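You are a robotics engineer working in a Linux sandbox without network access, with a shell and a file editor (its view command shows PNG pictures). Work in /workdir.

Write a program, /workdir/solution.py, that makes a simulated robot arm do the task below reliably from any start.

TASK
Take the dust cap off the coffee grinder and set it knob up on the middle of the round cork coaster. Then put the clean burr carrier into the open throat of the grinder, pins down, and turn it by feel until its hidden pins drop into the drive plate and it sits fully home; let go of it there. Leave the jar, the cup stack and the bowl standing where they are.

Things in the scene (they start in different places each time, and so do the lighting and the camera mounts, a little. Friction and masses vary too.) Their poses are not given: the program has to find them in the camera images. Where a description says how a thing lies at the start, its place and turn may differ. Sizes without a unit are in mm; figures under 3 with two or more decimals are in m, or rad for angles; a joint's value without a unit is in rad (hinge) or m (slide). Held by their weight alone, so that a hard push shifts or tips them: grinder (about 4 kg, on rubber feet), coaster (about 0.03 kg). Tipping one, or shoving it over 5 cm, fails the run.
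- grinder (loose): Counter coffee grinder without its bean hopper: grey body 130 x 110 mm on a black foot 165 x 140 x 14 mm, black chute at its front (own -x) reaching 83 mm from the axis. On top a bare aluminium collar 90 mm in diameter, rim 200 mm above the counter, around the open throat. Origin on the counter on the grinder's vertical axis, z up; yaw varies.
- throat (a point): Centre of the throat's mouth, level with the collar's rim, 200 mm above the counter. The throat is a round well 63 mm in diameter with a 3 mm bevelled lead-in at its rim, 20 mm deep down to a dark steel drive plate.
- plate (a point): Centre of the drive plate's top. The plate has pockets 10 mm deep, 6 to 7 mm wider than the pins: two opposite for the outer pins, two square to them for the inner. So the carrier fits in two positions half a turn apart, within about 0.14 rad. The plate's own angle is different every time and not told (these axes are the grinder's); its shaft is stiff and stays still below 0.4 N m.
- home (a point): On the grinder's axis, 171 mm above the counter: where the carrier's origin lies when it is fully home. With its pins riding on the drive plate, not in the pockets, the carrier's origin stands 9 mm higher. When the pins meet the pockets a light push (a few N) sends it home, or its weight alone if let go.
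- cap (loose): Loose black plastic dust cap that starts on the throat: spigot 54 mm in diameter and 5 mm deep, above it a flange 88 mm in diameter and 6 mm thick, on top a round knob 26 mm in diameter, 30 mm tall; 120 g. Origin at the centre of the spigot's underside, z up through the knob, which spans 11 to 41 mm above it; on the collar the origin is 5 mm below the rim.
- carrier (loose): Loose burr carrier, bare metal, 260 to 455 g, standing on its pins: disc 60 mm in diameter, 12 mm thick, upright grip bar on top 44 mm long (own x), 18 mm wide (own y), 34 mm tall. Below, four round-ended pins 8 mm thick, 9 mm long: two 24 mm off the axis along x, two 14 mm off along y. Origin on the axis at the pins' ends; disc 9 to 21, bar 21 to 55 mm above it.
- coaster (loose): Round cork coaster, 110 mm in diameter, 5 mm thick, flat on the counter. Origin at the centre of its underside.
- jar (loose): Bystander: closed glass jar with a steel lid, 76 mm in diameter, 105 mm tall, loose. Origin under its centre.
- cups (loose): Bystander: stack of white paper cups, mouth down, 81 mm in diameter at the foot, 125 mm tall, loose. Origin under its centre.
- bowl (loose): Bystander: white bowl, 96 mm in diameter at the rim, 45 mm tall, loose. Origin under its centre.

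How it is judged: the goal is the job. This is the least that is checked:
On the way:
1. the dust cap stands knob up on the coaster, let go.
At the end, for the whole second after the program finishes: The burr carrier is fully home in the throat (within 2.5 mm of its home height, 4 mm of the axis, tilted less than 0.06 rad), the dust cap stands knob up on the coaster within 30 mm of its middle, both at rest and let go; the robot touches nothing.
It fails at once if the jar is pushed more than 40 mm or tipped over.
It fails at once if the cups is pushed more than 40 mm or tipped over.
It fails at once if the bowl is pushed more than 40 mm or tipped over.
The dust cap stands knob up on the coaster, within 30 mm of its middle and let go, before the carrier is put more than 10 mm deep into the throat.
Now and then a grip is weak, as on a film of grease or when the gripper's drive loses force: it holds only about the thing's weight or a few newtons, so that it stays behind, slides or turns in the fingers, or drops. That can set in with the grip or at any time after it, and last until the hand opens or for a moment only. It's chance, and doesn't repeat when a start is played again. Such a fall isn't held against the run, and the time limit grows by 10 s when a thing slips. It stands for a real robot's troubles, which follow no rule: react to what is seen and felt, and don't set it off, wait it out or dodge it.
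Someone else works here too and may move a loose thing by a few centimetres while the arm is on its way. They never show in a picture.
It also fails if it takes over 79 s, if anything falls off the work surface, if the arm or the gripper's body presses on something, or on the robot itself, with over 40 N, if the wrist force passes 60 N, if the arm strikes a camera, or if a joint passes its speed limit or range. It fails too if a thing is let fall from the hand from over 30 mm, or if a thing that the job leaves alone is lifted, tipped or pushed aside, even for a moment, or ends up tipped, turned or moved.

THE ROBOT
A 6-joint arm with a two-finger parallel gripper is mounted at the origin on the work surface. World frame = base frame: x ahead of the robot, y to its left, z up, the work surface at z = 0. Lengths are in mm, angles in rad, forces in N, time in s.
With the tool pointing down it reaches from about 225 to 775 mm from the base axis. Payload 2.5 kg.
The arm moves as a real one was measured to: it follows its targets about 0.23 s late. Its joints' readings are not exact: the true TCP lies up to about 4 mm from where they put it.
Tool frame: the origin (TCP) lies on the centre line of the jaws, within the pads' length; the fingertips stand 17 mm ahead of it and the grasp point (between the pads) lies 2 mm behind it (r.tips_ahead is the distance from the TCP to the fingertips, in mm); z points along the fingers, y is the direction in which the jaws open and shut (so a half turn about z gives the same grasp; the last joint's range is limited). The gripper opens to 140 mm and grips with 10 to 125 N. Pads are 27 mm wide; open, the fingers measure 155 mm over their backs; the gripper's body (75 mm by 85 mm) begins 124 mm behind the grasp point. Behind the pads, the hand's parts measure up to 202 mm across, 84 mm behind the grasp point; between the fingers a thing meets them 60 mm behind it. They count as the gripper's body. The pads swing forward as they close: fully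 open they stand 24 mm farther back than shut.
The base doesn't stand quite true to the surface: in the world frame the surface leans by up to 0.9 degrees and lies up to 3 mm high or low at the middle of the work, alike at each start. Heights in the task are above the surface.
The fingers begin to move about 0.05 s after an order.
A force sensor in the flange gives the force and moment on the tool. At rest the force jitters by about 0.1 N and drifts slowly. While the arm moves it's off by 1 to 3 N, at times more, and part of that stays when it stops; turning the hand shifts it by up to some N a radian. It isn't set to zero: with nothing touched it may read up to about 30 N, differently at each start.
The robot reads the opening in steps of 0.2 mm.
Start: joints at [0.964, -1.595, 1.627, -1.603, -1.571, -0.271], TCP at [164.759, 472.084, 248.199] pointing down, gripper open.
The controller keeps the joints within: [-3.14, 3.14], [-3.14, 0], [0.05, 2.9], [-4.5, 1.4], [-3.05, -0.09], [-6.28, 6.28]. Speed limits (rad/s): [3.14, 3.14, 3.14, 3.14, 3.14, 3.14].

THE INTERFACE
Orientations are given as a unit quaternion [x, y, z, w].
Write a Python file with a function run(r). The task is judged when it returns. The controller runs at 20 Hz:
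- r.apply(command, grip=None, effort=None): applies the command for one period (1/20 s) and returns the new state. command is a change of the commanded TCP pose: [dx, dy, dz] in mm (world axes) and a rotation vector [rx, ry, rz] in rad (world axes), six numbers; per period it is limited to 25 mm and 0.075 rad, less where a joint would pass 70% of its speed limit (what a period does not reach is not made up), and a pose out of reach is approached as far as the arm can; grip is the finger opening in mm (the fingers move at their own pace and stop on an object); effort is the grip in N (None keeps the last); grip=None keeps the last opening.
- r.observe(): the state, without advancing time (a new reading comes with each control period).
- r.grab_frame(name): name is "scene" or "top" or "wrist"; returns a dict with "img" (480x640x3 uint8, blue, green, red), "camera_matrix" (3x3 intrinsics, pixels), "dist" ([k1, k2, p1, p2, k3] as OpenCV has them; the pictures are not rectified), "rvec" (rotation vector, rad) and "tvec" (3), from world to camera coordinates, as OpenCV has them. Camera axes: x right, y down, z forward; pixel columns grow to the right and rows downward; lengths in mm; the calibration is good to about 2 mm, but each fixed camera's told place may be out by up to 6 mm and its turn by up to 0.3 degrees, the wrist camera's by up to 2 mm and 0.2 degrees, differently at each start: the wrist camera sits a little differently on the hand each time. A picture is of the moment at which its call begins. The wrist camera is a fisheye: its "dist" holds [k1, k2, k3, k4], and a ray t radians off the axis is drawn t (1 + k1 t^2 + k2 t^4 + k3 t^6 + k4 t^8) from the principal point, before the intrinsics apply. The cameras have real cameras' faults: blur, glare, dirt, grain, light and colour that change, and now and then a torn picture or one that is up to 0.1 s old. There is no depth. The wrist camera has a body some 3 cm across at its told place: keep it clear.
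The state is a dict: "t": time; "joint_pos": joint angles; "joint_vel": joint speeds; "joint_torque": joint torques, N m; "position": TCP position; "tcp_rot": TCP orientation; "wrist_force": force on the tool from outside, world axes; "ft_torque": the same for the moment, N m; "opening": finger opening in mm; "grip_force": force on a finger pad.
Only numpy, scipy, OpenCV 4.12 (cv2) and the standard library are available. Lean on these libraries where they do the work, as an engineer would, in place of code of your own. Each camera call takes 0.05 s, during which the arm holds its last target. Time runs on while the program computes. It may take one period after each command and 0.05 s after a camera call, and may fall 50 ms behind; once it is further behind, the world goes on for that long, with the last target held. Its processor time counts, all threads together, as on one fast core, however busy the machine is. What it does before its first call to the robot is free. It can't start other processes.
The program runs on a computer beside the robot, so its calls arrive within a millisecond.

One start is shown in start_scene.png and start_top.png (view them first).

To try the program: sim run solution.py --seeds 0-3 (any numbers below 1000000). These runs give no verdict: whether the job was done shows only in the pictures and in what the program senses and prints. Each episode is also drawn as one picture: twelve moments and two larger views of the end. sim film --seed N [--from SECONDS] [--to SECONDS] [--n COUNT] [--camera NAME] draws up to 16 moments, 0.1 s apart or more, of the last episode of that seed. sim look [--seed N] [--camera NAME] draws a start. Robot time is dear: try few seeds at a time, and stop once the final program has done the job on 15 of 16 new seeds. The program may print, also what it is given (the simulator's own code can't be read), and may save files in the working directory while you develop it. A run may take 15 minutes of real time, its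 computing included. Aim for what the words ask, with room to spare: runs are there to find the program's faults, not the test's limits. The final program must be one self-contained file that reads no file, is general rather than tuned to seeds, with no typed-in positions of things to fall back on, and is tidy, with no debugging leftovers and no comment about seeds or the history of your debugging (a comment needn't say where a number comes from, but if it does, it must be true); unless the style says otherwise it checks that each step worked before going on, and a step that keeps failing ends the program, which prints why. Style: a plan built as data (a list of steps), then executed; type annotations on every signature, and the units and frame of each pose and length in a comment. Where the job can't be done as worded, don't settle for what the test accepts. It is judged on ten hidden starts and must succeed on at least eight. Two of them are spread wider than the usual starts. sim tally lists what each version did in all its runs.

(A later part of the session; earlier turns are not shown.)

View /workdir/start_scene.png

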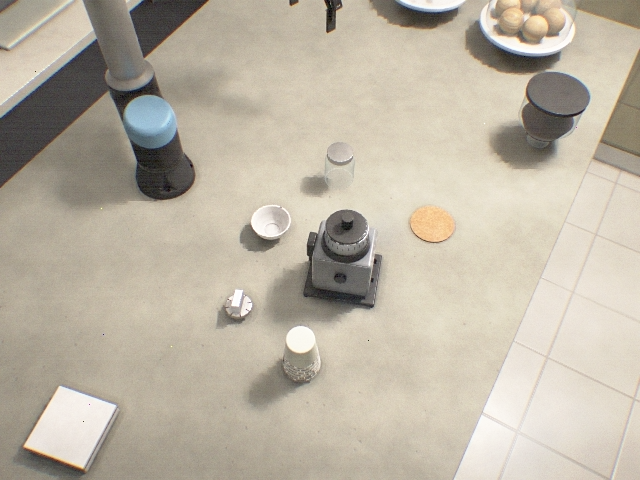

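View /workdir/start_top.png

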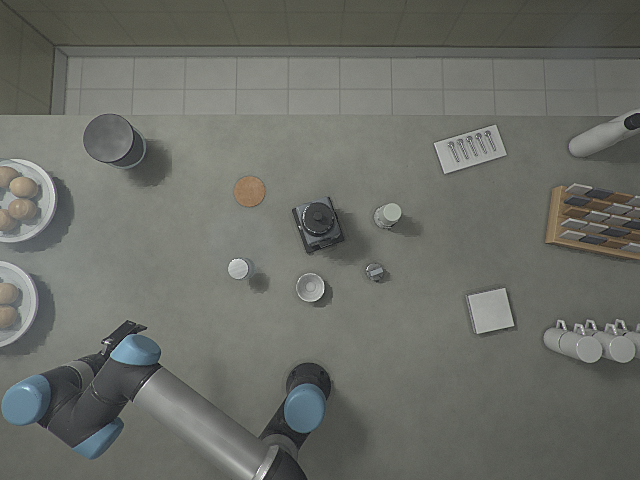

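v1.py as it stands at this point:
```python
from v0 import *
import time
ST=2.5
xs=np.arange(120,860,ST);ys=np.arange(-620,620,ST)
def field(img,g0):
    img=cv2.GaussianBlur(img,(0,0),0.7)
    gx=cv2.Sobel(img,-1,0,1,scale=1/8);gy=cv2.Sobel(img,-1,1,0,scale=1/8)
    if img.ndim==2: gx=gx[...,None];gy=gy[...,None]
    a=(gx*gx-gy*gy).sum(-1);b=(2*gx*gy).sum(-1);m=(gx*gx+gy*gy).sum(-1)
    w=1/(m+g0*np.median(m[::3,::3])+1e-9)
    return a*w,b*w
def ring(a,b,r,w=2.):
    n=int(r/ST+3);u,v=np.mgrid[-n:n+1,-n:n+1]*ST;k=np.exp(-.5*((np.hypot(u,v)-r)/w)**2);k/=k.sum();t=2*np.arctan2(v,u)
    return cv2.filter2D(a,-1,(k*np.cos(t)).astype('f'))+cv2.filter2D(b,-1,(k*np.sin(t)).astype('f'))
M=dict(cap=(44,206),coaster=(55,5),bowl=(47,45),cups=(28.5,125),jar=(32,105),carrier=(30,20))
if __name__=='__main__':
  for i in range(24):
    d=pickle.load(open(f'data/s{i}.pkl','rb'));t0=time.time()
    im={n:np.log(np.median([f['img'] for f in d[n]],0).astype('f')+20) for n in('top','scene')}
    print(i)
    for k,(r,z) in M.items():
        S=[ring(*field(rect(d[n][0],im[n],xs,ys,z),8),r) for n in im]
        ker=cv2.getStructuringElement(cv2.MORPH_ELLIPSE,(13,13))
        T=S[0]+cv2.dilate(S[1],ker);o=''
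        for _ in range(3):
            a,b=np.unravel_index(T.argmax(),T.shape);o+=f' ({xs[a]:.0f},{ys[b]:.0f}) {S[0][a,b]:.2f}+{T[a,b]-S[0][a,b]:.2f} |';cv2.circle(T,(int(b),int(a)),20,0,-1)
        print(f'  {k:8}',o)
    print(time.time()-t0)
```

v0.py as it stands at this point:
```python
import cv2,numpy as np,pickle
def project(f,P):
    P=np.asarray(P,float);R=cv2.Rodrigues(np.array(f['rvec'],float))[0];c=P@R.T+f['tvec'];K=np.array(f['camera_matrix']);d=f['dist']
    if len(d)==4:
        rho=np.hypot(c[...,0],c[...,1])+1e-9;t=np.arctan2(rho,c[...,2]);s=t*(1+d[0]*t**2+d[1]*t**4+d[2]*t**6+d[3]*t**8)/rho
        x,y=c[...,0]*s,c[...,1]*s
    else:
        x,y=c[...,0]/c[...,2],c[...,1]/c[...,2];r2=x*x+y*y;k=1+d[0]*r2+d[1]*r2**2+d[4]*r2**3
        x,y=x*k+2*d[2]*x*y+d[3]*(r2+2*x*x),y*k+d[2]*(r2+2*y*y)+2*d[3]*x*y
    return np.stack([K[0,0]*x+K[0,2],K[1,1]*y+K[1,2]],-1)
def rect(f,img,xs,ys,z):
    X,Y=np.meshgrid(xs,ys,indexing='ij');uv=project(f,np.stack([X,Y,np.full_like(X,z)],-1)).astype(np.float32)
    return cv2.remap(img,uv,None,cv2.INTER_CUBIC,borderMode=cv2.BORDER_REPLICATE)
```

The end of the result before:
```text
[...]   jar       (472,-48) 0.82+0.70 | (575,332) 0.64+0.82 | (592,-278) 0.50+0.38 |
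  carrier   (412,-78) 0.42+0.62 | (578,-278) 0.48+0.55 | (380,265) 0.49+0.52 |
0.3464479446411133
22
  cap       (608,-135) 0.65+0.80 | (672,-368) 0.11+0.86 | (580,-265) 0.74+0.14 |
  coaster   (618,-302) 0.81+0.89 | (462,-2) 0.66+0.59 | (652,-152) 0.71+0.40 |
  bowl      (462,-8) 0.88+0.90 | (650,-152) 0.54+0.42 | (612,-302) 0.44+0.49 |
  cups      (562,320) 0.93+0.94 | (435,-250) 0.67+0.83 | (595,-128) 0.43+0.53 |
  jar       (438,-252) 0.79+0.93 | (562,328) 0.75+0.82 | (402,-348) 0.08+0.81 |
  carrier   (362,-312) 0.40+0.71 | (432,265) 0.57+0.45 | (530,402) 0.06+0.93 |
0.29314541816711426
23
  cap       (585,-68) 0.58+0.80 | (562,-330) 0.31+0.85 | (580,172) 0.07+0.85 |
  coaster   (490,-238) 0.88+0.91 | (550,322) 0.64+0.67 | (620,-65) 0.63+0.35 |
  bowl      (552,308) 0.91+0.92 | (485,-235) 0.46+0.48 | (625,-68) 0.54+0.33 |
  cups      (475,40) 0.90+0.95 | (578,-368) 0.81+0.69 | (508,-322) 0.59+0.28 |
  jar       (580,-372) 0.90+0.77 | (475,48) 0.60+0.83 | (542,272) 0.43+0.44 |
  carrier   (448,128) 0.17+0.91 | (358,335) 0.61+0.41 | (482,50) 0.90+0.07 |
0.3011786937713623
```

```bash
cd /workdir; cat > v2.py <<'E'
from v1 import *
def survey(F):
    im={n:np.log(np.median([f['img'] for f in F[n]],0).astype('f')+20) for n in('top','scene')}
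    X,Y=np.meshgrid(xs,ys,indexing='ij');out={};ker=cv2.getStructuringElement(cv2.MORPH_ELLIPSE,(13,13))
    for k,(r,z) in M.items():
        R=[rect(F[n][0],im[n],xs,ys,z) for n in im]
        Fi=[field(x,8) for x in R]
        S=[ring(*x,r) for x in Fi]
        T=S[0]+np.minimum(cv2.dilate(S[1],ker),S[0]+.3)
        if k=='carrier':
            a,b=field(R[0],60);T=T*.5+cv2.blur(np.hypot(a,b),(17,17))*1.5
        T[(np.hypot(X,Y)>800)|(np.hypot(X,Y)<225)]=0
        for j,p in out.items(): T[np.hypot(X-p[0],Y-p[1])<{'cap':115}.get(j,75)]=0
        a,b=np.unravel_index(T.argmax(),T.shape);out[k]=np.array([xs[a],ys[b]])
        if k=='carrier':
            s=T[a,b];cv2.circle(T,(int(b),int(a)),20,0,-1);print(out[k],s,T.max())
    return out
if __name__=='__main__':
  for i in range(24):
    survey(pickle.load(open(f'data/s{i}.pkl','rb')))
E
python3 v2.py
cat > probe1.py <<'E'
import sys;sys.path.insert(0,'/workdir')
from v2 import *
from scipy.spatial.transform import Rotation as Ro
def run(r):
    s=r.observe();L=[];pics=[]
    F={n:[r.grab_frame(n) for _ in range(3)] for n in('top','scene')}
    o=survey(F);print(o)
    m=Ro.from_quat(s['tcp_rot']).as_matrix();cmd=np.r_[s['position'],np.arctan2(m[1,0],m[0,0])]
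    def go(p,grip=None):
        nonlocal cmd
        d=np.array(p)-cmd;n=int(max(np.linalg.norm(d[:3])/20,abs(d[3])/.07)*1.5)+5;u=np.linspace(0,1,n+1);u=u*u*(3-2*u)
        c0=cmd
        for k,du in enumerate(list(np.diff(u))+[0]*12):
            s=r.apply(np.r_[d[:3]*du,0,0,d[3]*du],grip=grip);cmd=cmd+d*du;L.append((cmd,s))
    def look(t): pics.append((t,r.observe(),[r.grab_frame('wrist') for _ in range(3)]))
    go([*cmd[:2],330,cmd[3]],60)
    go([*o['cap'],330,0]);look('cap')
    go([*o['cap'],275,0]);look('cap')
    go([*o['cap'],275,3.]);look('cap')
    go([*o['carrier'],275,1.5]);look('carrier')
    go([*o['carrier'],170,1.5]);look('carrier')
    go([*o['carrier'],100,1.5],45);look('carrier')
    go([*o['carrier'],275,1.5],0);look('carrier')
    fn=f'data/p1_{int(o["cap"][0])}_{int(o["cap"][1])}.pkl';print(fn)
    pickle.dump((o,L,pics),open(fn,'wb'))
E
sim run probe1.py --seeds 2-3
```

```text
[522.5 202.5] 1.366122 1.0278096
[625. 260.] 1.3135127 1.0750003
[612.5 340. ] 1.4013005 1.10266
[207.5 617.5] 0.7746999 0.72115976
[542.5  95. ] 1.4039774 1.0491577
[517.5 297.5] 1.3447897 0.8280098
[397.5 297.5] 0.7250977 0.70285195
[ 622.5 -272.5] 1.4477147 0.9929645
[457.5 405. ] 1.44944 1.0204028
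[ 517.5 -300. ] 0.9472012 0.48803633
[405.  272.5] 1.1983901 0.9665028
[ 555.  -227.5] 1.3456688 0.8963366
[607.5 312.5] 0.997155 0.5402405
[360. 260.] 1.3496561 0.99916863
[ 605.  -187.5] 1.3704379 0.89170635
[ 560.  -332.5] 1.5284863 1.0387669
[ 495.  -192.5] 0.99609387 0.68563104
[ 365.  -297.5] 1.4385719 1.181675
[500. 260.] 1.3403962 1.1787447
[452.5  22.5] 1.5779574 0.97928715
[507.5 307.5] 1.2656448 1.0123256
[400.  272.5] 1.5277659 1.0551045
[432.5 265. ] 1.5362176 1.0526373
[357.5 335. ] 1.6029534 1.065062
seed 2: ran (20.12 s, 0.42 s of it while the program computed)
  peaks (forces smoothed over 0.04 s; joint_speed as a share of its limit): {'wrist_N': 1.17, 'joint_speed': 0.45}
  printed:
    [207.5 617.5] 0.7619236 0.7229866
    {'cap': array([640. ,  -2.5]), 'coaster': array([432.5,  85. ]), 'bowl': array([427.5, 267.5]), 'cups': array([ 432.5, -162.5]), 'jar': array([550. , 292.5]), 'carrier': array([207.5, 617.5])}
    data/p1_640_-2.pkl
seed 3: ran (19.16 s, 0.41 s of it while the program computed)
  peaks (forces smoothed over 0.04 s; joint_speed as a share of its limit): {'wrist_N': 1.17, 'joint_speed': 0.54}
  printed:
    [612.5 340. ] 1.4142532 1.0962008
    {'cap': array([655. , -87.5]), 'coaster': array([ 500. , -307.5]), 'bowl': array([ 627.5, -330. ]), 'cups': array([475. ,  42.5]), 'jar': array([437.5, 222.5]), 'carrier': array([612.5, 340. ])}
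    data/p1_655_-87.pkl
seed 2 drawn, picture: /workdir/pics/film_28_2.png
seed 3 drawn, picture: /workdir/pics/film_28_3.png
2 run
```

```bash
cd /workdir; python3 -c "
from v0 import *
np.set_printoptions(precision=2,suppress=True,linewidth=150)
o,L,P=pickle.load(open('data/p1_655_-87.pkl','rb'))
top=[];bot=[]
for t,s,F in P:
  top.append(F[0]['img']);p=o[t]
  bot.append(rect(F[0],np.median([f['img'] for f in F],0).astype('u1'),p[0]+np.arange(80,-80,-1/3),p[1]+np.arange(80,-80,-1/3),206 if t=='cap' else 21))
cv2.imwrite('m.png',np.vstack([np.hstack([top[0],top[1],top[4]]),np.hstack([top[5],top[6],top[2]]),np.hstack([bot[i] for i in (0,1,2,3)]),np.hstack([bot[i] for i in (4,5,6,3)])]))
for c,s in L[:130:2]: print(round(s['t'],2),c,s['position']-c[:3],s['wrist_force'],s['ft_torque'],s['opening'])
"
```

View /workdir/m.png

```text
0.76 [164.74 472.1  250.1    1.24] [ 0.03 -0.03 -1.92] [3.9  0.08 0.4 ] [ 0.01 -0.05 -0.02] 140.049
0.86 [164.74 472.1  263.13   1.24] [ -0.03  -0.1  -14.24] [ 3.9   0.36 -0.84] [ 0.01 -0.05 -0.02] 117.648
0.96 [164.74 472.1  283.53   1.24] [ -0.05  -0.11 -29.52] [ 3.9   0.22 -1.39] [ 0.   -0.05 -0.02] 92.682
1.06 [164.74 472.1  305.41   1.24] [  0.07   0.05 -39.6 ] [ 3.93  0.32 -1.96] [-0.01 -0.05 -0.02] 67.716
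1.16 [164.74 472.1  322.87   1.24] [  0.26   0.34 -40.14] [ 4.05  0.2  -0.78] [ 0.01 -0.05 -0.03] 60.02100000000001
1.26 [164.74 472.1  330.     1.24] [  0.43   0.57 -29.12] [ 3.75 -0.49  0.06] [ 0.   -0.05 -0.03] 60.02100000000001
1.36 [164.74 472.1  330.     1.24] [  0.4    0.55 -14.71] [ 3.67 -0.77  1.31] [-0.   -0.05 -0.02] 60.02100000000001
1.46 [164.74 472.1  330.     1.24] [ 0.27  0.35 -6.66] [ 3.94 -0.32  0.56] [-0.01 -0.05 -0.02] 60.02100000000001
1.56 [164.74 472.1  330.     1.24] [ 0.16  0.18 -2.91] [ 3.44 -0.42  0.05] [ 0.   -0.04 -0.03] 60.02100000000001
1.66 [164.74 472.1  330.     1.24] [ 0.07  0.06 -1.25] [3.28 0.38 0.07] [-0.   -0.04 -0.02] 60.02100000000001
1.76 [164.74 472.1  330.     1.24] [ 0.04  0.04 -0.5 ] [ 3.19 -0.13  0.29] [-0.   -0.04 -0.02] 60.02100000000001
1.86 [164.74 472.1  330.     1.24] [ 0.03  0.   -0.23] [ 3.32 -0.39 -0.06] [-0.   -0.05 -0.02] 60.02100000000001
1.96 [166.34 470.27 330.     1.23] [-1.51  1.76 -0.1 ] [ 3.6  -0.14 -0.26] [-0.   -0.04 -0.02] 60.02100000000001
2.06 [170.98 464.97 330.     1.22] [-5.64  6.46 -0.05] [ 3.38  0.22 -0.27] [ 0.03 -0.02 -0.02] 60.02100000000001
2.16 [178.46 456.43 330.     1.2 ] [-10.96  12.52  -0.03] [2.83 0.25 0.12] [ 0.06  0.   -0.03] 60.02100000000001
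2.26 [188.56 444.9  330.     1.18] [-16.54  18.96  -0.05] [ 3.86  0.67 -0.27] [ 0.06 -0.   -0.02] 60.02100000000001
2.36 [201.05 430.65 330.     1.14] [-21.98  25.33   0.01] [ 3.62  0.67 -0.32] [ 0.04  0.01 -0.03] 60.02100000000001
2.46 [215.72 413.9  330.     1.11] [-27.    31.31   0.05] [2.89 0.31 0.86] [ 0.05  0.   -0.02] 60.02100000000001
2.56 [232.36 394.91 330.     1.06] [-31.55  36.87   0.1 ] [2.92 0.56 0.5 ] [ 0.05 -0.01 -0.02] 60.02100000000001
2.66 [250.73 373.94 330.     1.02] [-35.64  41.89   0.12] [ 4.05  0.29 -0.93] [ 0.05 -0.   -0.02] 60.02100000000001
2.76 [270.63 351.22 330.     0.97] [-39.26  46.41   0.16] [3.67 0.43 0.85] [ 0.04 -0.01 -0.01] 60.02100000000001
2.86 [291.84 327.02 330.     0.91] [-42.36  50.41   0.15] [ 3.86 -0.4   0.11] [ 0.03 -0.02 -0.03] 60.02100000000001
2.96 [314.14 301.56 330.     0.86] [-45.05  53.9    0.14] [ 4.2  -0.43 -0.3 ] [ 0.03 -0.02 -0.02] 60.02100000000001
3.06 [337.31 275.12 330.     0.8 ] [-47.31  56.86   0.12] [ 2.89 -0.75 -0.17] [ 0.03 -0.02 -0.03] 60.02100000000001
3.16 [361.13 247.93 330.     0.74] [-49.16  59.34   0.1 ] [ 2.95  0.16 -0.71] [ 0.03 -0.03 -0.02] 60.02100000000001
3.26 [385.39 220.24 330.     0.68] [-50.53  61.24   0.1 ] [ 4.46 -0.23  0.14] [ 0.01 -0.04 -0.02] 60.02100000000001
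3.36 [409.87 192.3  330.     0.62] [-51.47  62.54   0.07] [ 3.87 -1.8  -0.43] [ 0.01 -0.05 -0.03] 60.02100000000001
3.46 [434.35 164.36 330.     0.56] [-51.97  63.32   0.12] [ 3.12 -0.32 -0.16] [ 0.02 -0.05 -0.02] 60.02100000000001
3.56 [458.6  136.67 330.     0.49] [-52.03  63.48   0.17] [ 3.33 -0.09  0.56] [ 0.01 -0.06 -0.01] 60.02100000000001
3.66 [482.43 109.48 330.     0.43] [-51.62  63.03   0.29] [ 4.28 -1.    0.17] [-0.   -0.05 -0.02] 60.02100000000001
3.76 [505.6   83.03 330.     0.38] [-50.77  61.91   0.39] [ 4.11 -0.78  0.33] [-0.   -0.06 -0.01] 60.02100000000001
3.86 [527.89  57.58 330.     0.32] [-49.43  60.21   0.52] [ 3.68 -0.24 -0.55] [-0.01 -0.06 -0.02] 60.02100000000001
3.96 [549.1   33.37 330.     0.27] [-47.63  57.89   0.62] [ 4.25 -1.48  0.7 ] [-0.02 -0.07 -0.01] 60.02100000000001
4.06 [569.    10.66 330.     0.22] [-45.32  54.89   0.68] [ 4.65 -2.46  1.2 ] [-0.02 -0.07 -0.01] 60.02100000000001
4.16 [587.38 -10.32 330.     0.17] [-42.55  51.4    0.78] [ 5.37 -1.23  0.01] [-0.03 -0.09 -0.01] 60.02100000000001
4.26 [604.01 -29.3  330.     0.13] [-39.27  47.31   0.79] [ 4.85 -1.66  0.04] [-0.03 -0.09 -0.01] 60.02100000000001
4.36 [618.68 -46.05 330.     0.09] [-35.54  42.68   0.72] [ 4.57 -2.99  0.07] [-0.05 -0.09 -0.01] 60.02100000000001
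4.46 [631.18 -60.31 330.     0.06] [-31.3   37.46   0.69] [ 3.45 -1.78  0.59] [-0.05 -0.09 -0.01] 60.02100000000001
4.56 [641.27 -71.83 330.     0.03] [-26.61  31.79   0.61] [ 4.02 -1.15 -0.3 ] [-0.05 -0.1  -0.01] 60.02100000000001
4.66 [648.75 -80.37 330.     0.02] [-21.42  25.5    0.47] [ 4.47 -1.77  0.45] [-0.06 -0.1  -0.01] 60.02100000000001
4.76 [653.4  -85.68 330.     0.  ] [-15.76  18.74   0.29] [ 3.89 -1.33 -0.44] [-0.06 -0.1   0.  ] 60.02100000000001
4.86 [655.  -87.5 330.   -0. ] [-9.64 11.4   0.14] [ 4.34 -1.57 -0.24] [-0.07 -0.11 -0.01] 60.02100000000001
4.96 [655.  -87.5 330.   -0. ] [-4.68  5.51 -0.04] [ 4.01 -1.94 -0.27] [-0.05 -0.1   0.  ] 60.02100000000001
5.06 [655.  -87.5 330.   -0. ] [-2.08  2.42 -0.07] [ 4.54 -1.89  0.11] [-0.04 -0.09 -0.01] 60.02100000000001
5.16 [655.  -87.5 330.   -0. ] [-0.88  1.02 -0.06] [ 4.16 -1.94 -0.14] [-0.02 -0.07 -0.01] 60.02100000000001
5.26 [655.  -87.5 330.   -0. ] [-0.35  0.43  0.  ] [ 4.14 -1.48 -0.03] [-0.01 -0.05 -0.01] 60.02100000000001
5.36 [655.  -87.5 330.   -0. ] [-0.15  0.2  -0.  ] [ 4.05 -1.38 -0.08] [-0.01 -0.06 -0.  ] 60.02100000000001
5.46 [655.  -87.5 330.   -0. ] [-0.05  0.07 -0.  ] [ 4.05 -1.55  0.14] [-0.   -0.06 -0.01] 60.02100000000001
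5.71 [655.   -87.5  323.06  -0.  ] [ 0.03 -0.01  6.87] [ 4.18 -1.19  0.41] [-0.01 -0.06 -0.  ] 60.02100000000001
5.81 [655.   -87.5  307.06  -0.  ] [ 0.16 -0.06 20.57] [ 4.13 -1.69  1.34] [-0.02 -0.06 -0.01] 60.02100000000001
5.91 [655.   -87.5  289.26  -0.  ] [ 0.31 -0.14 30.6 ] [ 3.   -1.47  0.72] [-0.02 -0.05 -0.01] 60.02100000000001
6.01 [655.   -87.5  276.89  -0.  ] [ 0.45 -0.16 30.23] [ 3.3  -1.56  0.11] [-0.01 -0.06 -0.01] 60.02100000000001
6.11 [655.  -87.5 275.    0. ] [ 0.38 -0.16 18.39] [ 4.12 -1.8   0.44] [-0.02 -0.07 -0.01] 60.02100000000001
6.21 [655.  -87.5 275.    0. ] [ 0.2  -0.11  8.78] [ 3.83 -2.56  0.06] [-0.01 -0.06 -0.01] 60.02100000000001
6.31 [655.  -87.5 275.    0. ] [ 0.08 -0.01  3.88] [ 4.01 -1.5   0.3 ] [-0.01 -0.06 -0.02] 60.02100000000001
6.41 [655.  -87.5 275.    0. ] [ 0.07 -0.05  1.68] [ 4.48 -1.22  0.14] [ 0.   -0.06  0.  ] 60.02100000000001
6.51 [655.  -87.5 275.    0. ] [0.03 0.   0.72] [ 4.15 -1.65  0.88] [-0.   -0.06 -0.01] 60.02100000000001
6.61 [655.  -87.5 275.    0. ] [ 0.02 -0.    0.27] [ 3.98 -1.42  0.58] [-0.01 -0.06 -0.  ] 60.02100000000001
6.86 [655.  -87.5 275.    0. ] [ 0.04 -0.04  0.07] [ 3.93 -1.31  0.77] [-0.02 -0.05 -0.  ] 60.02100000000001
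6.96 [655.   -87.5  275.     0.02] [ 0.03 -0.01  0.02] [ 3.92 -1.26  0.95] [-0.01 -0.06 -0.01] 60.02100000000001
7.06 [655.   -87.5  275.     0.04] [ 0.01  0.02 -0.01] [ 4.22 -1.73  0.92] [-0.01 -0.06 -0.01] 60.02100000000001
7.16 [655.   -87.5  275.     0.09] [ 0.01  0.   -0.03] [ 4.09 -1.86  0.61] [-0.01 -0.06 -0.  ] 60.02100000000001
7.26 [655.   -87.5  275.     0.14] [ 0.02 -0.03  0.02] [ 4.27 -1.93  0.14] [-0.01 -0.06 -0.01] 60.02100000000001
7.36 [655.  -87.5 275.    0.2] [ 0.01  0.   -0.02] [ 3.79 -1.7  -0.17] [-0.01 -0.06 -0.  ] 60.02100000000001
7.46 [655.   -87.5  275.     0.28] [ 0.03 -0.01  0.02] [ 3.73 -1.5   0.16] [-0.01 -0.05 -0.01] 60.02100000000001
```

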